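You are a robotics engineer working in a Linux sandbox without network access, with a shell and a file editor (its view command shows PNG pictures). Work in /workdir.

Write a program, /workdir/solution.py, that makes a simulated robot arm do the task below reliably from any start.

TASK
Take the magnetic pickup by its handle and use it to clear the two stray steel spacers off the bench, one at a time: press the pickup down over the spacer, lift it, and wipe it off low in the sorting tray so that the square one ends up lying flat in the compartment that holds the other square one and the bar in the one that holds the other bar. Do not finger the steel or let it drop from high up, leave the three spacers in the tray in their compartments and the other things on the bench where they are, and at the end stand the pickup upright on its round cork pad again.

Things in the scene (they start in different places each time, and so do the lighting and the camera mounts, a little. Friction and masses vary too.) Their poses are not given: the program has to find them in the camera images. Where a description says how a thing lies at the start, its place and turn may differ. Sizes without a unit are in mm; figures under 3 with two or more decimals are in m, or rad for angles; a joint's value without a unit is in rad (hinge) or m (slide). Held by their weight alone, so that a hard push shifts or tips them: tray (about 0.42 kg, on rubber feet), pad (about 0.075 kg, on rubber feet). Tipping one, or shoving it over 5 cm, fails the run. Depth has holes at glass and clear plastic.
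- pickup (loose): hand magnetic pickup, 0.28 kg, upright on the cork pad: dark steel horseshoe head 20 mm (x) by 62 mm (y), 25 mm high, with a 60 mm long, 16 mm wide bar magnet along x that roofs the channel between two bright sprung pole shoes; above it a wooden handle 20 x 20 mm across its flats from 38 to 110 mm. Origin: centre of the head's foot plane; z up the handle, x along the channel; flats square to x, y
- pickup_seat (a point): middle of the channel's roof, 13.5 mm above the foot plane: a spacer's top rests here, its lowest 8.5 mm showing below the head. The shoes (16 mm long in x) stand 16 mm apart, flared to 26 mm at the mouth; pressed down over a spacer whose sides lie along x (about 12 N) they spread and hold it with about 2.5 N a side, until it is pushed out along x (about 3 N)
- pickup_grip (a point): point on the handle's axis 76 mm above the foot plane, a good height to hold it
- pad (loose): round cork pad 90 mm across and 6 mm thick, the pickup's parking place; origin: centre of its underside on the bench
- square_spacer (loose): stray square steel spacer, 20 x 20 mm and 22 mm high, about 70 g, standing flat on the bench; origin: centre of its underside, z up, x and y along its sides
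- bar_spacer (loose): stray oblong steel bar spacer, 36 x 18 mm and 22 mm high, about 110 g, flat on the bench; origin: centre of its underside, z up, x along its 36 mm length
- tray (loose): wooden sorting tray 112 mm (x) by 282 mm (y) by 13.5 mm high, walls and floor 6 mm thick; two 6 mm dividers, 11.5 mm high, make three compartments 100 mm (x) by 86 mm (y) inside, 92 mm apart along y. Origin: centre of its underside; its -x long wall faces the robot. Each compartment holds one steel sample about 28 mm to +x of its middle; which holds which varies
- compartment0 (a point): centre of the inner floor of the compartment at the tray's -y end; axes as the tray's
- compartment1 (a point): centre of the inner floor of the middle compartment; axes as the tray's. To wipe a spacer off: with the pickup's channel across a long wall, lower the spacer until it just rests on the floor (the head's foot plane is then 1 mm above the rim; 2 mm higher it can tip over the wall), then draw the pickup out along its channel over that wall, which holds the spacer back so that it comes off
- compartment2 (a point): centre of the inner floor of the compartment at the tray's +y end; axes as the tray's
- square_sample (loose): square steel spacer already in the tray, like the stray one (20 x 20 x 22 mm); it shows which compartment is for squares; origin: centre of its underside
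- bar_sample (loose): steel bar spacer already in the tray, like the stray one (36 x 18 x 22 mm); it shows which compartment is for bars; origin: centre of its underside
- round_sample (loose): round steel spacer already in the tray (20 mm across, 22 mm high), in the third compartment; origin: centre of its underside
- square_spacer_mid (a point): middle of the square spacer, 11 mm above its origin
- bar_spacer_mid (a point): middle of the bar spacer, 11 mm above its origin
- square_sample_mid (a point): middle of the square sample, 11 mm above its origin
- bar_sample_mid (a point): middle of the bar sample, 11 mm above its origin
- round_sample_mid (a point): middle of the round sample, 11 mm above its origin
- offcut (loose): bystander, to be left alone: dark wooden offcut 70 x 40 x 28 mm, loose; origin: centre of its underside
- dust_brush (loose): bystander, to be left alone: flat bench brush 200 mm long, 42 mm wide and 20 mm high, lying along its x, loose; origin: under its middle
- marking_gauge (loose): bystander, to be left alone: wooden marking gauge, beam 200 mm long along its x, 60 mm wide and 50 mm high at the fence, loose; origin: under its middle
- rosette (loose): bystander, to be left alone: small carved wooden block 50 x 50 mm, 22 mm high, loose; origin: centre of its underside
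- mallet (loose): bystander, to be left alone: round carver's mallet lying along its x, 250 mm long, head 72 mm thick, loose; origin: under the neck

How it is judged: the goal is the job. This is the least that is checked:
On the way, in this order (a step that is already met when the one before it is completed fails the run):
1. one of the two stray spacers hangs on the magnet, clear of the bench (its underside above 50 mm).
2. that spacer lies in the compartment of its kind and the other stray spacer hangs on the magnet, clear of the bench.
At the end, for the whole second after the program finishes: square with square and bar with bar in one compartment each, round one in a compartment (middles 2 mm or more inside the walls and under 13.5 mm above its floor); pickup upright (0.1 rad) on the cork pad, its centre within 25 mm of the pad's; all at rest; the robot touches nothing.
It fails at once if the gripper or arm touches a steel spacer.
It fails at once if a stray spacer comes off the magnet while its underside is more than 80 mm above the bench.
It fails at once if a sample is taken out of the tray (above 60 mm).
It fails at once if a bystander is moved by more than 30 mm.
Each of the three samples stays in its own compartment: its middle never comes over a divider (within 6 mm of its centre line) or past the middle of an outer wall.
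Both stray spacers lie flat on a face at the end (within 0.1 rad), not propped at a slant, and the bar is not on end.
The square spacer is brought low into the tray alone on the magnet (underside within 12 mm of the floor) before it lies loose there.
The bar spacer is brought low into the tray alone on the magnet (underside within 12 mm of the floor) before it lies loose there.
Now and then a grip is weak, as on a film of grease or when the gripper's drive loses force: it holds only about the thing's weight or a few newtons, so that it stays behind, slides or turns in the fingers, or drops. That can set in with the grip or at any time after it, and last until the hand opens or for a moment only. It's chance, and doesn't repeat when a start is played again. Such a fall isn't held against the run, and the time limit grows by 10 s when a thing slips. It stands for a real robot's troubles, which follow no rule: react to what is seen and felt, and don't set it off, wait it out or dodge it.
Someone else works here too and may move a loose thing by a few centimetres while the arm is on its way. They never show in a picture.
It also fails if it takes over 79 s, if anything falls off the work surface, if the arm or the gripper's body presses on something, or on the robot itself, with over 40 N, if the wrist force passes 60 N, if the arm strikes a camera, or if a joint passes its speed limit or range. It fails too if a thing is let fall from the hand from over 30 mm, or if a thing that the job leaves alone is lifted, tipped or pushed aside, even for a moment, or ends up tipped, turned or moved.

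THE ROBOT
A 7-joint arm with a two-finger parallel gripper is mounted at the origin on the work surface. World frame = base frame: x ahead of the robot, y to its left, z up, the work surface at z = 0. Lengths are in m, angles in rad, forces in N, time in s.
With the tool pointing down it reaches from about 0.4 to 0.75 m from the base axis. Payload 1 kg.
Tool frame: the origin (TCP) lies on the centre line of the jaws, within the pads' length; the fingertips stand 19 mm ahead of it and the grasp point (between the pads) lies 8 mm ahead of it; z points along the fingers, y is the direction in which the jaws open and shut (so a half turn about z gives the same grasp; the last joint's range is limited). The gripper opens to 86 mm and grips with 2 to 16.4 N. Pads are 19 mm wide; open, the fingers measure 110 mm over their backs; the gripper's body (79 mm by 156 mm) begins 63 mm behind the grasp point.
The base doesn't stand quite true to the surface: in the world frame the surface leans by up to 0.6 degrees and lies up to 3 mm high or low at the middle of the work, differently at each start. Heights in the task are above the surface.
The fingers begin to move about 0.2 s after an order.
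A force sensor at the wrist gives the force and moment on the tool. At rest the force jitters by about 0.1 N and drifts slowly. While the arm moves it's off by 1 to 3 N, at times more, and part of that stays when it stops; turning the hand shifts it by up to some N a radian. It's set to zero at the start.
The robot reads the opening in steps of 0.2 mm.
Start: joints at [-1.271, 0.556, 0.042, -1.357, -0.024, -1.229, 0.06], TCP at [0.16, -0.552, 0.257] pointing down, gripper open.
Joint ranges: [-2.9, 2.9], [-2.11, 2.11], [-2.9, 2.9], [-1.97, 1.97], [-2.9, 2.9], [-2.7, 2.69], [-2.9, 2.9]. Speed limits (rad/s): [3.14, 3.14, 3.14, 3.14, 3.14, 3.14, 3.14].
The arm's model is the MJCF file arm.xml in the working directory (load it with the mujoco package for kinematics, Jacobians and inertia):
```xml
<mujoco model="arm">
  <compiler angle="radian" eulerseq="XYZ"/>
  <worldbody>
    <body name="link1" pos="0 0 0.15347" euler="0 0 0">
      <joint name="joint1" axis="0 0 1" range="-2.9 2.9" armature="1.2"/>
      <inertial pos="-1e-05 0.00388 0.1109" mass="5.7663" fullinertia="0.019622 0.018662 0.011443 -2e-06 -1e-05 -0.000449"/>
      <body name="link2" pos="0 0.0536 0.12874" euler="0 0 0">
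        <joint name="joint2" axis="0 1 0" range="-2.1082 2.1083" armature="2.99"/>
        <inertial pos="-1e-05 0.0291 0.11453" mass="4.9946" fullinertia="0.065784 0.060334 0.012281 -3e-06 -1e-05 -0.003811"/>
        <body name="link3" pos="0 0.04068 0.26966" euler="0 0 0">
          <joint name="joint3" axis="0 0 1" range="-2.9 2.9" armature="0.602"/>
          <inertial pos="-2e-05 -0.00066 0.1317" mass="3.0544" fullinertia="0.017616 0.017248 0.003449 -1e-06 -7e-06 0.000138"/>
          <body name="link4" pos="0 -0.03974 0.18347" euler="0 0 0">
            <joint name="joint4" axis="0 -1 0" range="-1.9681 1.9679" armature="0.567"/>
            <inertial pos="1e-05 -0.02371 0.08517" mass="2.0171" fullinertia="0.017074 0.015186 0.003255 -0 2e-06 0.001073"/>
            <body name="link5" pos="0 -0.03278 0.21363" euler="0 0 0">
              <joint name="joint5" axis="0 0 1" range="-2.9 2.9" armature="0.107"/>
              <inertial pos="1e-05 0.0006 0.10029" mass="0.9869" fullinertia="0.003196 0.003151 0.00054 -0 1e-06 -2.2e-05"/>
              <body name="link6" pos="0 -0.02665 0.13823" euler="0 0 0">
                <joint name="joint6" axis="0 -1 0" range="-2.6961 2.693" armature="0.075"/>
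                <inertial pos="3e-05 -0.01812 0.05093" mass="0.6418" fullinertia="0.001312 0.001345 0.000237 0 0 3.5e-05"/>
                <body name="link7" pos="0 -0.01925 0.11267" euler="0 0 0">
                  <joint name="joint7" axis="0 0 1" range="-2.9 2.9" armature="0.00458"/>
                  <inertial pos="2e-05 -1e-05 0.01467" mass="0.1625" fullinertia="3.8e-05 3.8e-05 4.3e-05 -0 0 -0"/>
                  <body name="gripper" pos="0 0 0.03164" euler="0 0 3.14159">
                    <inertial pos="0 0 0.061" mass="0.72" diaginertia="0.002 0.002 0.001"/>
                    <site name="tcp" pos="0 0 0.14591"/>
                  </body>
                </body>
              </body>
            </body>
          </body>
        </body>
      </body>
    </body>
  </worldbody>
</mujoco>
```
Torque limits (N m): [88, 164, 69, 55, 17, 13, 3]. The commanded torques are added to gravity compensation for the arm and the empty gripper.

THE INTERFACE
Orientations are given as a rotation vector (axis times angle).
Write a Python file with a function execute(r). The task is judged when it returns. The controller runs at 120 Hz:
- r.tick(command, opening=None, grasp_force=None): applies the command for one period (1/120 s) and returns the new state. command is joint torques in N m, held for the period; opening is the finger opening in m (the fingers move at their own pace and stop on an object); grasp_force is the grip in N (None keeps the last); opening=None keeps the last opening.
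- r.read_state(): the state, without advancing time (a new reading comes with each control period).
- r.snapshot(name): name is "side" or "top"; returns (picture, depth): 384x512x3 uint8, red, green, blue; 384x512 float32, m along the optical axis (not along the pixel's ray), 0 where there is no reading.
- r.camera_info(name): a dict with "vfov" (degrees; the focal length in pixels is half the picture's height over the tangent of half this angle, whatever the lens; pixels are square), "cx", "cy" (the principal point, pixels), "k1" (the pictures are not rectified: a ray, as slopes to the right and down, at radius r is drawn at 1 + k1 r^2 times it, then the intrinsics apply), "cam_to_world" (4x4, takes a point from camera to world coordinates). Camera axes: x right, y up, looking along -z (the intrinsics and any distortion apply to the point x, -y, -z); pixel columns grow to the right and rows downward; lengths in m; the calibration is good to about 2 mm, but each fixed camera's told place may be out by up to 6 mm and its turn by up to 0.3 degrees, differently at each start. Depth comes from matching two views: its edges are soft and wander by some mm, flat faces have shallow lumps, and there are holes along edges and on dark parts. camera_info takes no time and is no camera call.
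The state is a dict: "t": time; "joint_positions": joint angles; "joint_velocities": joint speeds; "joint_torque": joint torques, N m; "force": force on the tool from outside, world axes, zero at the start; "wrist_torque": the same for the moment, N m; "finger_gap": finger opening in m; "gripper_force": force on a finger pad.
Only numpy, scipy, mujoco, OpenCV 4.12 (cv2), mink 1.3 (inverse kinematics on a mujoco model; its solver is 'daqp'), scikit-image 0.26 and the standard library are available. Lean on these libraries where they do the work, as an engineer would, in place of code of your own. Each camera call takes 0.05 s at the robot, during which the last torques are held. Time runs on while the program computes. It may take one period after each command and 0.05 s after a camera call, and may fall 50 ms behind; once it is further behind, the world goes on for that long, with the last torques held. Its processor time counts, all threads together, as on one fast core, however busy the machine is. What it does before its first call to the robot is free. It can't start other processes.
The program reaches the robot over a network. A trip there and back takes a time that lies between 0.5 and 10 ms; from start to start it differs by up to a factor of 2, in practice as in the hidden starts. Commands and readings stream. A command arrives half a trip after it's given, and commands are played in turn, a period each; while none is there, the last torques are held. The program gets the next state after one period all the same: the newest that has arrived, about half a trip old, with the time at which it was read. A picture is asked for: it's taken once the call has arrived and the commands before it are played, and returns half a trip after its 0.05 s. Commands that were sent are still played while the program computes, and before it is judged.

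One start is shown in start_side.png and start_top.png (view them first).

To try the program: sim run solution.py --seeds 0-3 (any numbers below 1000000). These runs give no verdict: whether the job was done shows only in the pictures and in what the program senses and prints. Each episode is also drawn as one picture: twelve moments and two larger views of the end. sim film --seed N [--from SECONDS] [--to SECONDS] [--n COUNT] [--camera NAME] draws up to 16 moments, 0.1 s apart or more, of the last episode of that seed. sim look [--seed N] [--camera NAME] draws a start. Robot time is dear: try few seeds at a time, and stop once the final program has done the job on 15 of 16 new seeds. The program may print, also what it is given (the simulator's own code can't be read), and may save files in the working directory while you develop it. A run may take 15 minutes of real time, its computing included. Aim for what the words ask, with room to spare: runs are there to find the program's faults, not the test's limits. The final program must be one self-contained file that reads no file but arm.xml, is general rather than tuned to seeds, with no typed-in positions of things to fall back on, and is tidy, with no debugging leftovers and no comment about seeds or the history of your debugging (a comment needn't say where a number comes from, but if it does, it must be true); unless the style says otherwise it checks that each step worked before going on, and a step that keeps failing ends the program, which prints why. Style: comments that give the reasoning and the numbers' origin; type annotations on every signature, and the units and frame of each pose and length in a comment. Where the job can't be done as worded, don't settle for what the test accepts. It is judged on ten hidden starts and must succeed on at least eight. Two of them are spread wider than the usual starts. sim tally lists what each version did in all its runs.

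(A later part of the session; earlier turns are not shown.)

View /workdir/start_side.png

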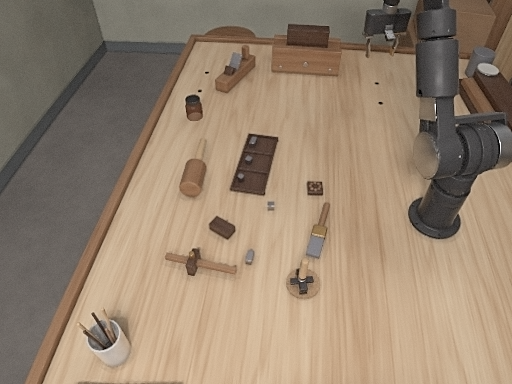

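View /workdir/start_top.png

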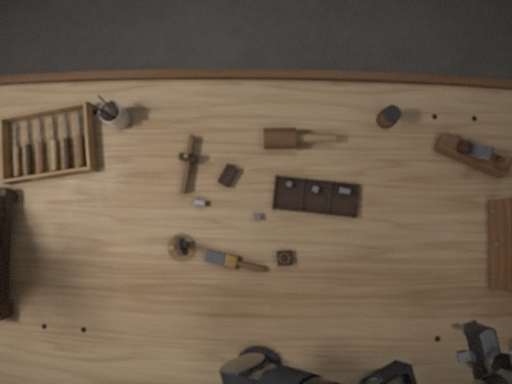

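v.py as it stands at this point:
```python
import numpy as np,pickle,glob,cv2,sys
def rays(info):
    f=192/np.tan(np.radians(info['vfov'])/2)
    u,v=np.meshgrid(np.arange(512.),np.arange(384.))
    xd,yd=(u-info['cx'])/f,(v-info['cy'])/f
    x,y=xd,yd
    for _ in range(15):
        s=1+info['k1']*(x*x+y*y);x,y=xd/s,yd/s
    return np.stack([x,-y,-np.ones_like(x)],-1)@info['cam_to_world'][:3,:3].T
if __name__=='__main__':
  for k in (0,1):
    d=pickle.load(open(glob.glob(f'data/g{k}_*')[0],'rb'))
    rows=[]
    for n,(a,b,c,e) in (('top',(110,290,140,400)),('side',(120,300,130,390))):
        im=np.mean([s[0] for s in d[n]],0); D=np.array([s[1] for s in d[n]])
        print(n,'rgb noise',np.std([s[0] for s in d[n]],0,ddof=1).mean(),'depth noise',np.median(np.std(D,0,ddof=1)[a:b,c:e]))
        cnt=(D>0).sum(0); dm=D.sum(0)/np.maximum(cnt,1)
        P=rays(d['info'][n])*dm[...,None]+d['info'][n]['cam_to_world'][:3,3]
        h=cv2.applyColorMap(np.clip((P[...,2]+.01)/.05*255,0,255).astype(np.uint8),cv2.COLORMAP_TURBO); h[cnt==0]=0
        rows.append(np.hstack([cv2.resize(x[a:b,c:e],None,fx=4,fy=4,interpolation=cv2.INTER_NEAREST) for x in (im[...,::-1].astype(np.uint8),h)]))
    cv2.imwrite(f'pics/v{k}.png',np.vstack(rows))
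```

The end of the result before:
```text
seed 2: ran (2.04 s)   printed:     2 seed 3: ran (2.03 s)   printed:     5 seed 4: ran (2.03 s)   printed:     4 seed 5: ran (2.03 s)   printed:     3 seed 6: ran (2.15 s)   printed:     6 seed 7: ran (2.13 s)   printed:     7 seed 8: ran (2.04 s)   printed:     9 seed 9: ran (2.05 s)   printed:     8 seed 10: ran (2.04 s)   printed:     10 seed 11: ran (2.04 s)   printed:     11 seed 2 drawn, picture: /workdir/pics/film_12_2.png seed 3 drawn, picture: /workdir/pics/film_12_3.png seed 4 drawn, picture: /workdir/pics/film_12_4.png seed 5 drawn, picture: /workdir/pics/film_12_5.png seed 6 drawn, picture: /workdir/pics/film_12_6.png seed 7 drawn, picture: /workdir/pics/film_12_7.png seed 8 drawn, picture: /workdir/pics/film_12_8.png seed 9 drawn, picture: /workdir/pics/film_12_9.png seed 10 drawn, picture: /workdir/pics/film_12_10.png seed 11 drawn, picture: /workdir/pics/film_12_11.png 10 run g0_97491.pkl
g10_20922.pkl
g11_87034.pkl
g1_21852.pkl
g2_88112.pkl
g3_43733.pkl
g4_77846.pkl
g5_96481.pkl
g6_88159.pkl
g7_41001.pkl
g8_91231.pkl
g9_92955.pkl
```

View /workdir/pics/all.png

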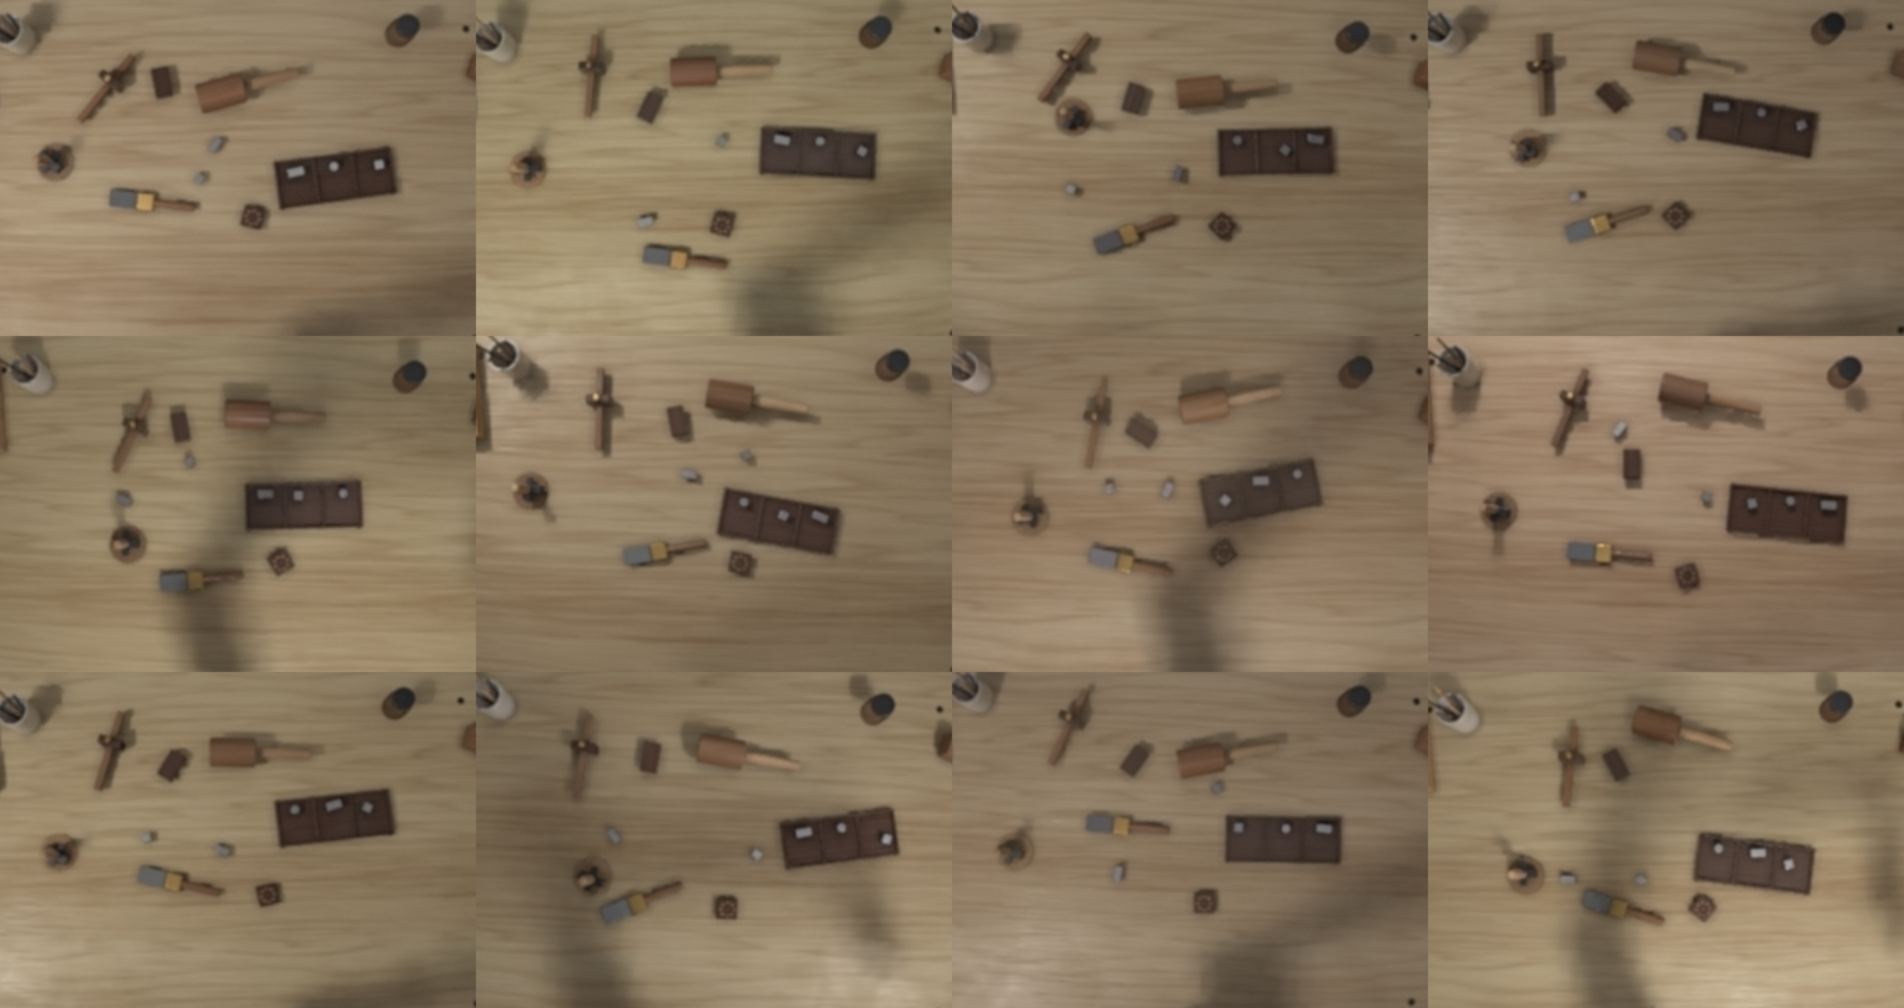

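```bash
cd /workdir; cat > v3.py <<'E'
from v import *
from scipy import ndimage as ndi
def load(k): return pickle.load(open(glob.glob(f'data/g{k}_*')[0],'rb'))
def cloud(d,n):
    D=np.array([s[1] for s in d[n]]);cnt=(D>0).sum(0); dm=D.sum(0)/np.maximum(cnt,1)
    P=rays(d['info'][n])*dm[...,None]+d['info'][n]['cam_to_world'][:3,3]
    m=(cnt>0)&(P[...,0]>.25)&(P[...,0]<.85)&(abs(P[...,1])<.5)&(abs(P[...,2])<.03)
    A=np.dstack([P[...,0]-.55,P[...,1],np.ones_like(dm)])
    for t in (.01,.005,.004,.004):
        c=np.linalg.lstsq(A[m],P[m][:,2],rcond=None)[0]; h=P[...,2]-A@c
        m=(cnt>0)&(P[...,0]>.25)&(P[...,0]<.85)&(abs(P[...,1])<.5)&(abs(h)<t)
    h[cnt==0]=0
    return P,h,c,np.mean([s[0] for s in d[n]],0)
def proj(info,p):
    T=info['cam_to_world'];q=(p-T[:3,3])@T[:3,:3];x,y=q[0]/-q[2],q[1]/q[2]
    f=192/np.tan(np.radians(info['vfov'])/2);s=1+info['k1']*(x*x+y*y)
    return info['cx']+f*s*x,info['cy']+f*s*y
if __name__=='__main__':
  R1=[];R2=[]
  for k in range(12):
    d=load(k);P,h,c,im=cloud(d,'top');P2,h2,c2,im2=cloud(d,'side')
    print(k,np.round(c*1e3,1),np.round(c2*1e3,1))
    L,n=ndi.label((h>.016)&(P[...,0]>.25)&(P[...,0]<.85)&(abs(P[...,1])<.5))
    small=[];pk=None
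    for i in range(1,n+1):
        m=L==i
        if 10<m.sum()<90 and h[m].max()<.04: small.append((P[m].mean(0),m.sum(),h[m].max()))
        if 100<m.sum()<400 and h[m].max()>.09: pk=P[m].mean(0)
    small.sort(key=lambda s:-s[0][1]);print([(np.round(s[0][:2],2).tolist(),int(s[1])) for s in small],pk)
    def crop(img,n,p,w,z):
        u,v=proj(d['info'][n],p);return cv2.resize(cv2.getRectSubPix(img.astype(np.float32),(2*w+1,2*w+1),(round(u),round(v))),(z,z),interpolation=cv2.INTER_NEAREST)
    col=lambda h,t:cv2.applyColorMap(np.clip((h+.005)/t*255,0,255).astype(np.uint8),cv2.COLORMAP_TURBO)
    R1.append(np.hstack([crop(x,n,s[0]-[0,0,.005],9,133) for s in small[:5] for x,n in((im[...,::-1]*1.4,'top'),(im2[...,::-1]*1.1,'side'),(col(h,.04),'top'))]))
    if k<6:R2.append(np.hstack([crop(x,n,pk*[1,1,0]+[0,0,.04],w,330) for x,n,w in((im[...,::-1]*1.4,'top',20),(col(h,.06),'top',20),(im2[...,::-1]*1.1,'side',27),(col(h2,.12),'side',27))]))
  cv2.imwrite('pics/a.png',np.vstack(R1));cv2.imwrite('pics/b.png',np.vstack(R2))
E
python v3.py
```

View /workdir/pics/a.png

View /workdir/pics/b.png

```text
0 [-1.   6.9  4. ] [-4.9  8.9 -3.7]
[([0.5, 0.06], 29), ([0.58, 0.03], 50), ([0.51, -0.16], 79), ([0.52, -0.25], 32), ([0.53, -0.35], 45)] [ 0.25348831 -0.22489312  0.65790133]
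1 [-10.1   4.9   0.9] [-10.7  -0.5  -1.8]
[([0.39, 0.15], 41), ([0.58, -0.03], 19), ([0.58, -0.17], 70), ([0.57, -0.26], 30), ([0.55, -0.36], 38)] [0.52288377 0.43276045 0.05172306]
2 [5.1 7.5 0.5] [ 6.3  9.5 -4.6]
[([0.47, 0.25], 29), ([0.39, 0.04], 74), ([0.51, 0.01], 30), ([0.59, -0.14], 31), ([0.57, -0.25], 45), ([0.6, -0.33], 58)] [ 0.25335637 -0.22589119  0.65844957]
3 [-0.4  9.2 -3.7] [ 1.4 11.9  0. ]
[([0.44, 0.19], 25), ([0.59, -0.04], 48), ([0.65, -0.15], 73), ([0.64, -0.25], 39), ([0.6, -0.35], 40)] [0.55360363 0.30776484 0.04659836]
4 [-7.9 -1.8 -4.3] [-8.8  2.1 -5. ]
[([0.53, 0.27], 45), ([0.62, 0.11], 23), ([0.55, -0.07], 69), ([0.54, -0.15], 48), ([0.55, -0.26], 25)] [0.42529465 0.2556078  0.04475144]
5 [ 9.6 -0.3  2. ] [10.3 -1.1 -0.5]
[([0.57, 0.06], 48), ([0.5, -0.07], 28), ([0.62, -0.07], 24), ([0.47, -0.17], 38), ([0.48, -0.25], 61)] [0.5223554  0.44027079 0.04867484]
6 [-6.7 -2.6  6.1] [-3.8  1.9  4.9]
[([0.56, 0.16], 23), ([0.55, 0.03], 41), ([0.53, -0.11], 41), ([0.58, -0.19], 78), ([0.6, -0.28], 28)] [0.48801379 0.34687418 0.05185419]
7 [7.3 6.9 1.5] [4.4 8.7 3.7]
[([0.69, 0.11], 44), ([0.54, -0.1], 28), ([0.52, -0.2], 39), ([0.53, -0.29], 34), ([0.52, -0.38], 58)] [0.48956846 0.39475802 0.05175512]
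8 [-6.  -3.8 -1.7] [ -9.8   1.2 -10.6]
[([0.54, 0.2], 23), ([0.5, 0.02], 43), ([0.6, -0.15], 30), ([0.6, -0.25], 67), ([0.6, -0.33], 32)] [ 0.25355347 -0.22091322  0.65497763]
9 [-4.3 -0.5  1.5] [-5.9 -2.7  1. ]
[([0.52, 0.2], 48), ([0.39, 0.08], 81), ([0.49, -0.14], 27), ([0.54, -0.25], 64), ([0.55, -0.34], 31), ([0.53, -0.45], 45)] [0.41698237 0.24704489 0.04932861]
10 [-8.   7.5  2.1] [-10.    7.9   1.2]
[([0.41, 0.14], 33), ([0.62, -0.09], 21), ([0.53, -0.14], 33), ([0.53, -0.26], 34), ([0.53, -0.35], 57)] [0.4533766  0.39617836 0.05053002]
11 [ 0.5 -3.8  2.7] [ 2.8 -0.9 -2.7]
[([0.42, 0.23], 39), ([0.42, 0.06], 21), ([0.49, -0.13], 30), ([0.48, -0.22], 69), ([0.45, -0.29], 40)] [0.43722201 0.33467894 0.04574967]
[ WARN:0@1.691] global loadsave.cpp:1063 imwrite_ Unsupported depth image for selected encoder is fallbacked to CV_8U.
```

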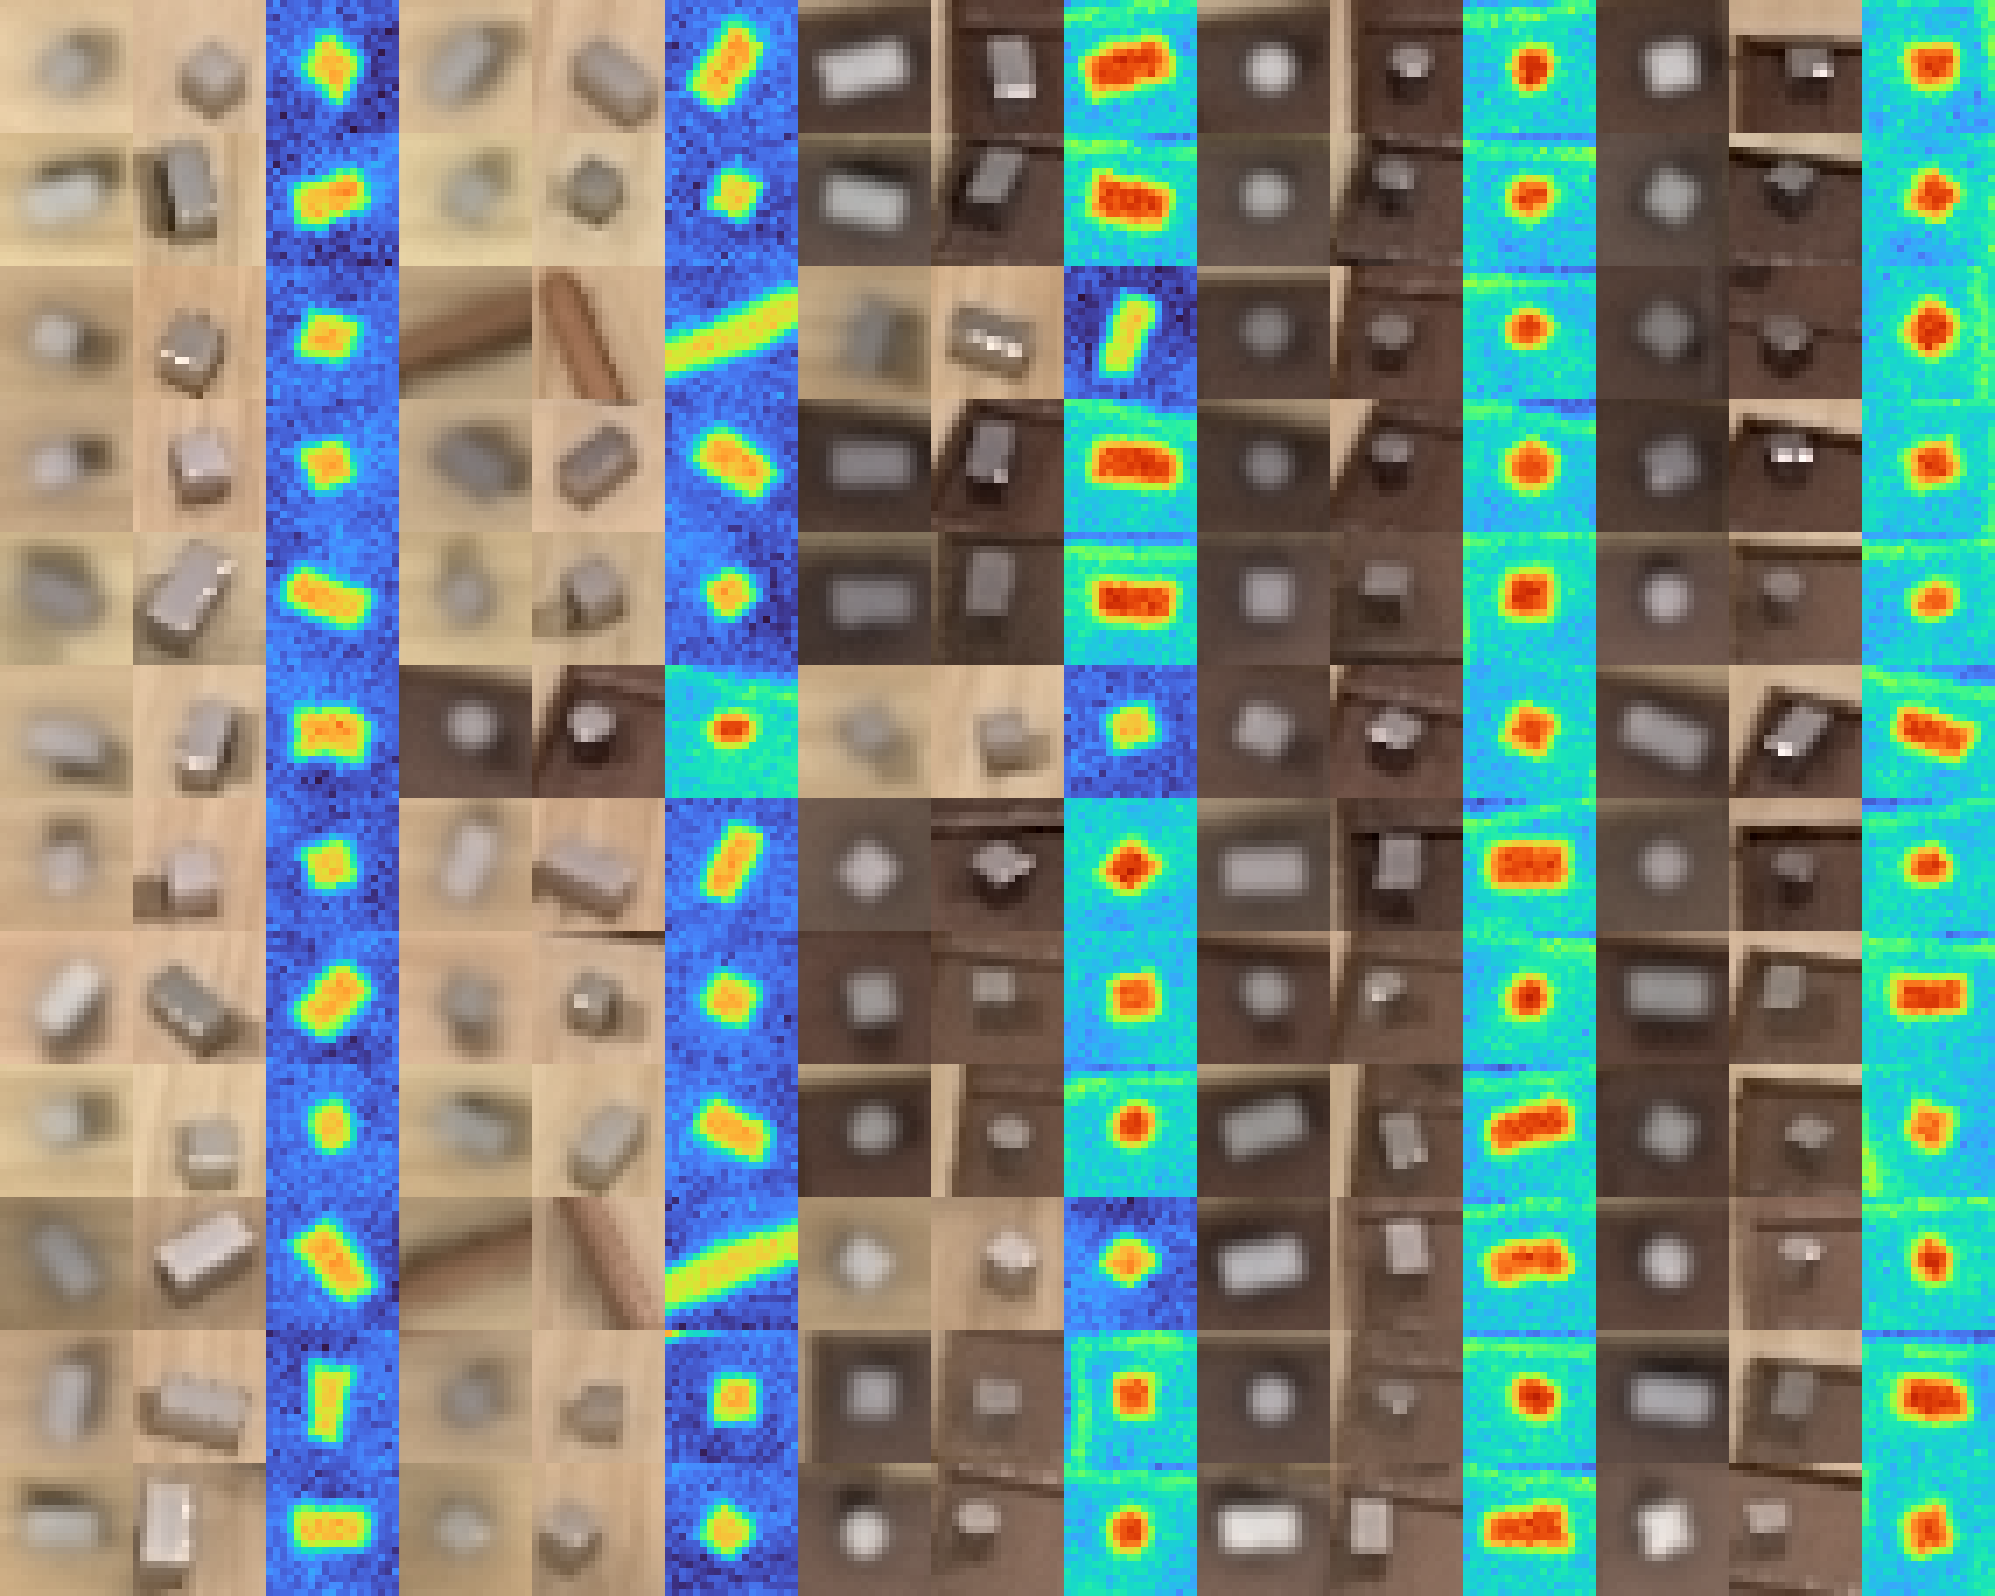

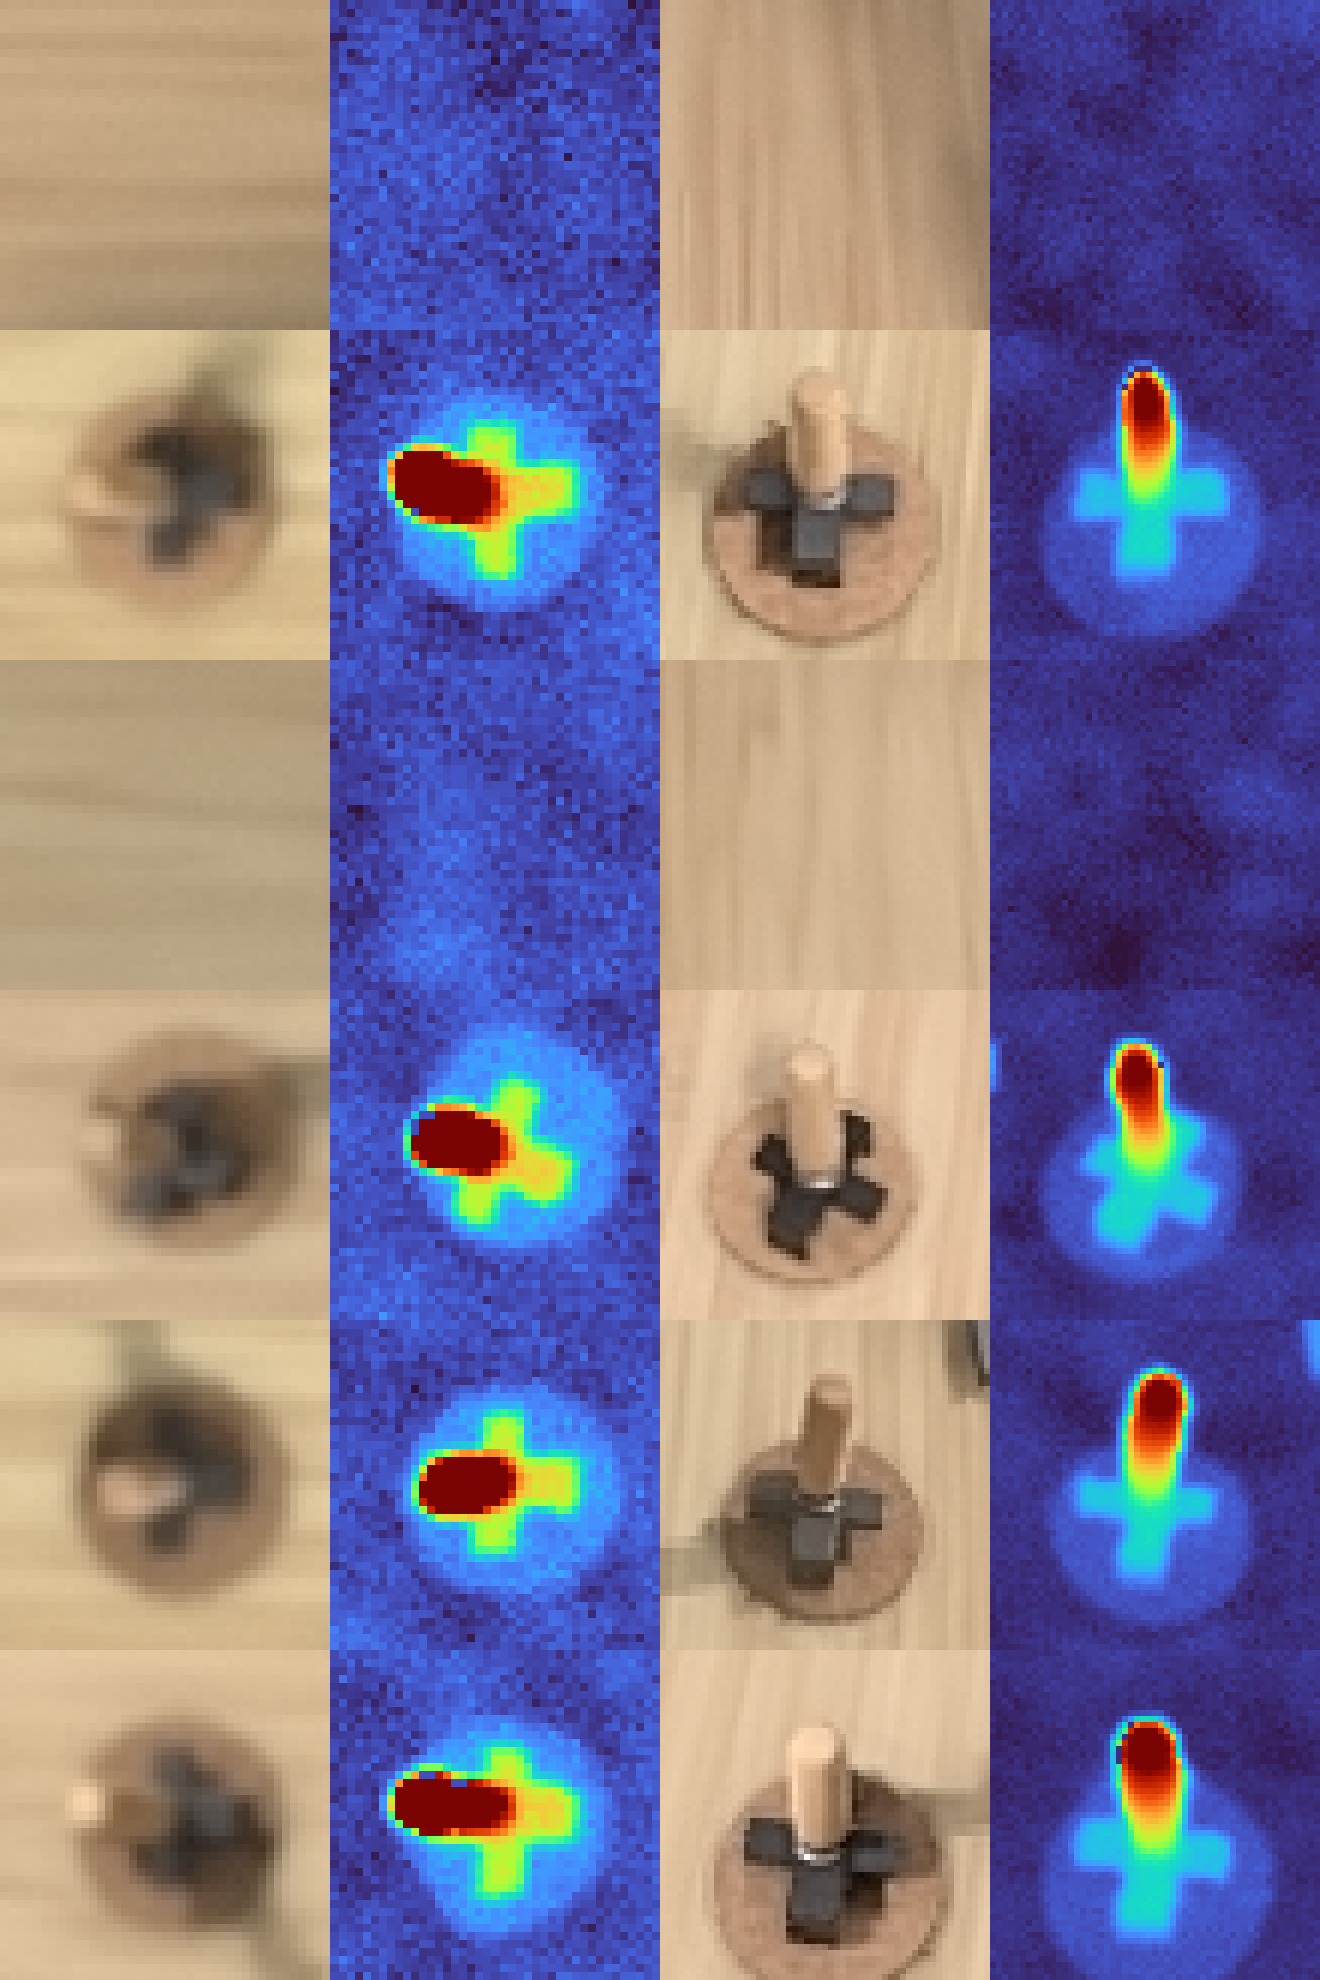

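```bash
cd /workdir; cat > t0.py <<'E'
from v3 import *
import mujoco
m=mujoco.MjModel.from_xml_path('arm.xml');D=mujoco.MjData(m)
np.set_printoptions(precision=4,suppress=True,linewidth=150)
for q in ([-1.271, 0.556, 0.042, -1.357, -0.024, -1.229, 0.06],load(0)['s']['joint_positions'],load(3)['s']['joint_positions']):
    D.qpos[:]=q;mujoco.mj_forward(m,D);print(D.qpos,D.site_xpos,D.site_xmat,D.qfrc_bias)
M=np.zeros((7,7));mujoco.mj_fullM(m,D,M) if mujoco.__version__>='3.9' and False else None
for i in range(7):
    e=np.zeros(7);e[i]=1;o=np.zeros(7);mujoco.mj_mulM(m,D,o,e);M[i]=o
print(M,load(0)['s'],mujoco.__version__)
E
python t0.py
cat > ctl.py <<'E'
import numpy as np, mujoco, pickle
from scipy.spatial.transform import Rotation as Ro
m=mujoco.MjModel.from_xml_path('arm.xml');D=mujoco.MjData(m);m.opt.gravity[:]=0
def ik(q,p,R):
    q=q.copy()
    for _ in range(200):
        D.qpos[:]=q;mujoco.mj_forward(m,D);J=np.zeros((6,7));mujoco.mj_jacSite(m,D,J[:3],J[3:],0)
        e=np.r_[p-D.site_xpos[0],Ro.from_matrix(R@D.site_xmat[0].reshape(3,3).T).as_rotvec()]
        J[:,2]=0;q+=np.clip(np.linalg.pinv(J)@e*.3,-.1,.1)
    return q
def down(y): return Ro.from_euler('z',y).as_matrix()@np.diag([1,-1,-1.])
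q0=np.array([-1.271, 0.556, 0.042, -1.357, -0.024, -1.229, 0.06])
D.qpos[:]=q0;mujoco.mj_forward(m,D);R0=D.site_xmat[0].reshape(3,3);y0=np.arctan2(R0[1,0],R0[0,0])
qa=q0.copy();qa[0]=.3
W=[(ik(qa,[.5,.2,.2],down(y0+1.27)),2.0)]
for p,y,T in(([.5,.2,.15],0,1),([.46,.2,.15],0,1.5),([.46,.203,.15],0,.5),([.5,.2,.15],1.57,1.2),([.55,-.2,.17],0,1.5)):
    W.append((ik(W[-1][0],np.array(p),down(y0+1.27+y)),T))
KP=np.array([1200,1500,600,600,120,80,10.]);KD=np.array([70,90,30,30,4,2.6,.2])
def execute(r):
    s=r.read_state();q=s['joint_positions'].copy();log=[];I=np.zeros(7);pics=[]
    for k,(w,T) in enumerate(W):
        n=int(T*120);a=q.copy()
        for i in range(n+70):
            u=min(1,i/n);qd=a+(w-a)*(10*u**3-15*u**4+6*u**5);vd=(w-a)*30*u*u*(1-u)**2/T;ad=(w-a)*60*u*(1-u)*(1-2*u)/T/T
            D.qpos[:]=qd;D.qvel[:]=vd;D.qacc[:]=ad;mujoco.mj_inverse(m,D);ff=D.qfrc_inverse.copy()
            e=qd-s['joint_positions'];I+=KP*.6*e*3/120
            tau=ff+.6*KP*e+.6*KD*(vd-s['joint_velocities'])+I
            log.append(np.r_[s['t'],qd,vd,s['joint_positions'],s['joint_velocities'],tau,ff,s['joint_torque'],s['force'],s['wrist_torque']])
            s=r.tick(tau,opening=.02 if k>=3 else .086)
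        q=w
        if k in(1,3,4):pics.append((s,[r.snapshot('side'),r.snapshot('top')]));s=r.read_state()
    pickle.dump((np.array(log),pics,{n:r.camera_info(n) for n in('side','top')}),open('ctl.pkl','wb'))
E
sim run ctl.py --seeds 0; python -c "import matplotlib; print(matplotlib.__version__)"
```

```text
[-1.271  0.556  0.042 -1.357 -0.024 -1.229  0.06 ] [[ 0.1605 -0.5522  0.2574]] [[ 0.2797 -0.9601 -0.0004 -0.9601 -0.2797 -0.0002  0.0001  0.0004 -1.    ]] [  0.     -29.4705  -1.7539   9.4113  -0.6353  -0.0001  -0.    ]
[-1.2713  0.5661  0.0437 -1.3664 -0.0215 -1.2293  0.0603] [[ 0.1606 -0.5479  0.2483]] [[ 0.2799 -0.96   -0.0034 -0.9598 -0.2799  0.0195 -0.0197 -0.0022 -0.9998]] [  0.     -29.6903  -1.7696   9.3052  -0.6238  -0.0388   0.    ]
[-1.2712  0.566   0.0437 -1.3664 -0.0215 -1.2293  0.0603] [[ 0.1606 -0.5478  0.2483]] [[ 0.28   -0.96   -0.0034 -0.9598 -0.28    0.0196 -0.0197 -0.0022 -0.9998]] [  0.     -29.6894  -1.7695   9.3053  -0.6238  -0.0389   0.    ]
[[ 2.4931 -0.1726  0.6048 -0.0033  0.1071  0.0068 -0.001 ]
 [-0.1726  5.0006  0.1519 -0.4248  0.033   0.0158  0.    ]
 [ 0.6048  0.1519  1.0316  0.0007  0.0848  0.0217 -0.0009]
 [-0.0033 -0.4248  0.0007  0.971  -0.0289  0.0615  0.    ]
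 [ 0.1071  0.033   0.0848 -0.0289  0.1446 -0.0031  0.0003]
 [ 0.0068  0.0158  0.0217  0.0615 -0.0031  0.113  -0.    ]
 [-0.001   0.     -0.0009  0.      0.0003 -0.      0.0056]] {'t': 0.0, 'joint_positions': array([-1.2713,  0.5661,  0.0437, -1.3664, -0.0215, -1.2293,  0.0603]), 'joint_velocities': array([-0.0034, -0.0014, -0.0028, -0.0001,  0.0016,  0.0052,  0.0005]), 'joint_torque': array([ -0.108 , -29.3662,  -1.7598,   9.5085,  -0.6316,  -0.0364,   0.0262]), 'force': array([0., 0., 0.]), 'wrist_torque': array([-0.0014, -0.0009, -0.0021]), 'gripper_force': 0.0, 'finger_gap': 0.085484} 3.10.0
seed 0: ran (12.86 s)
  peaks (forces smoothed over 0.04 s; joint_speed as a share of its limit): {'wrist_N': 1.72, 'joint_speed': 0.84}
seed 0 drawn, picture: /workdir/pics/film_13_0.png
1 run
Traceback (most recent call last):
  File "<string>", line 1, in <module>
    import matplotlib; print(matplotlib.__version__)
    ^^^^^^^^^^^^^^^^^
ModuleNotFoundError: No module named 'matplotlib'
```

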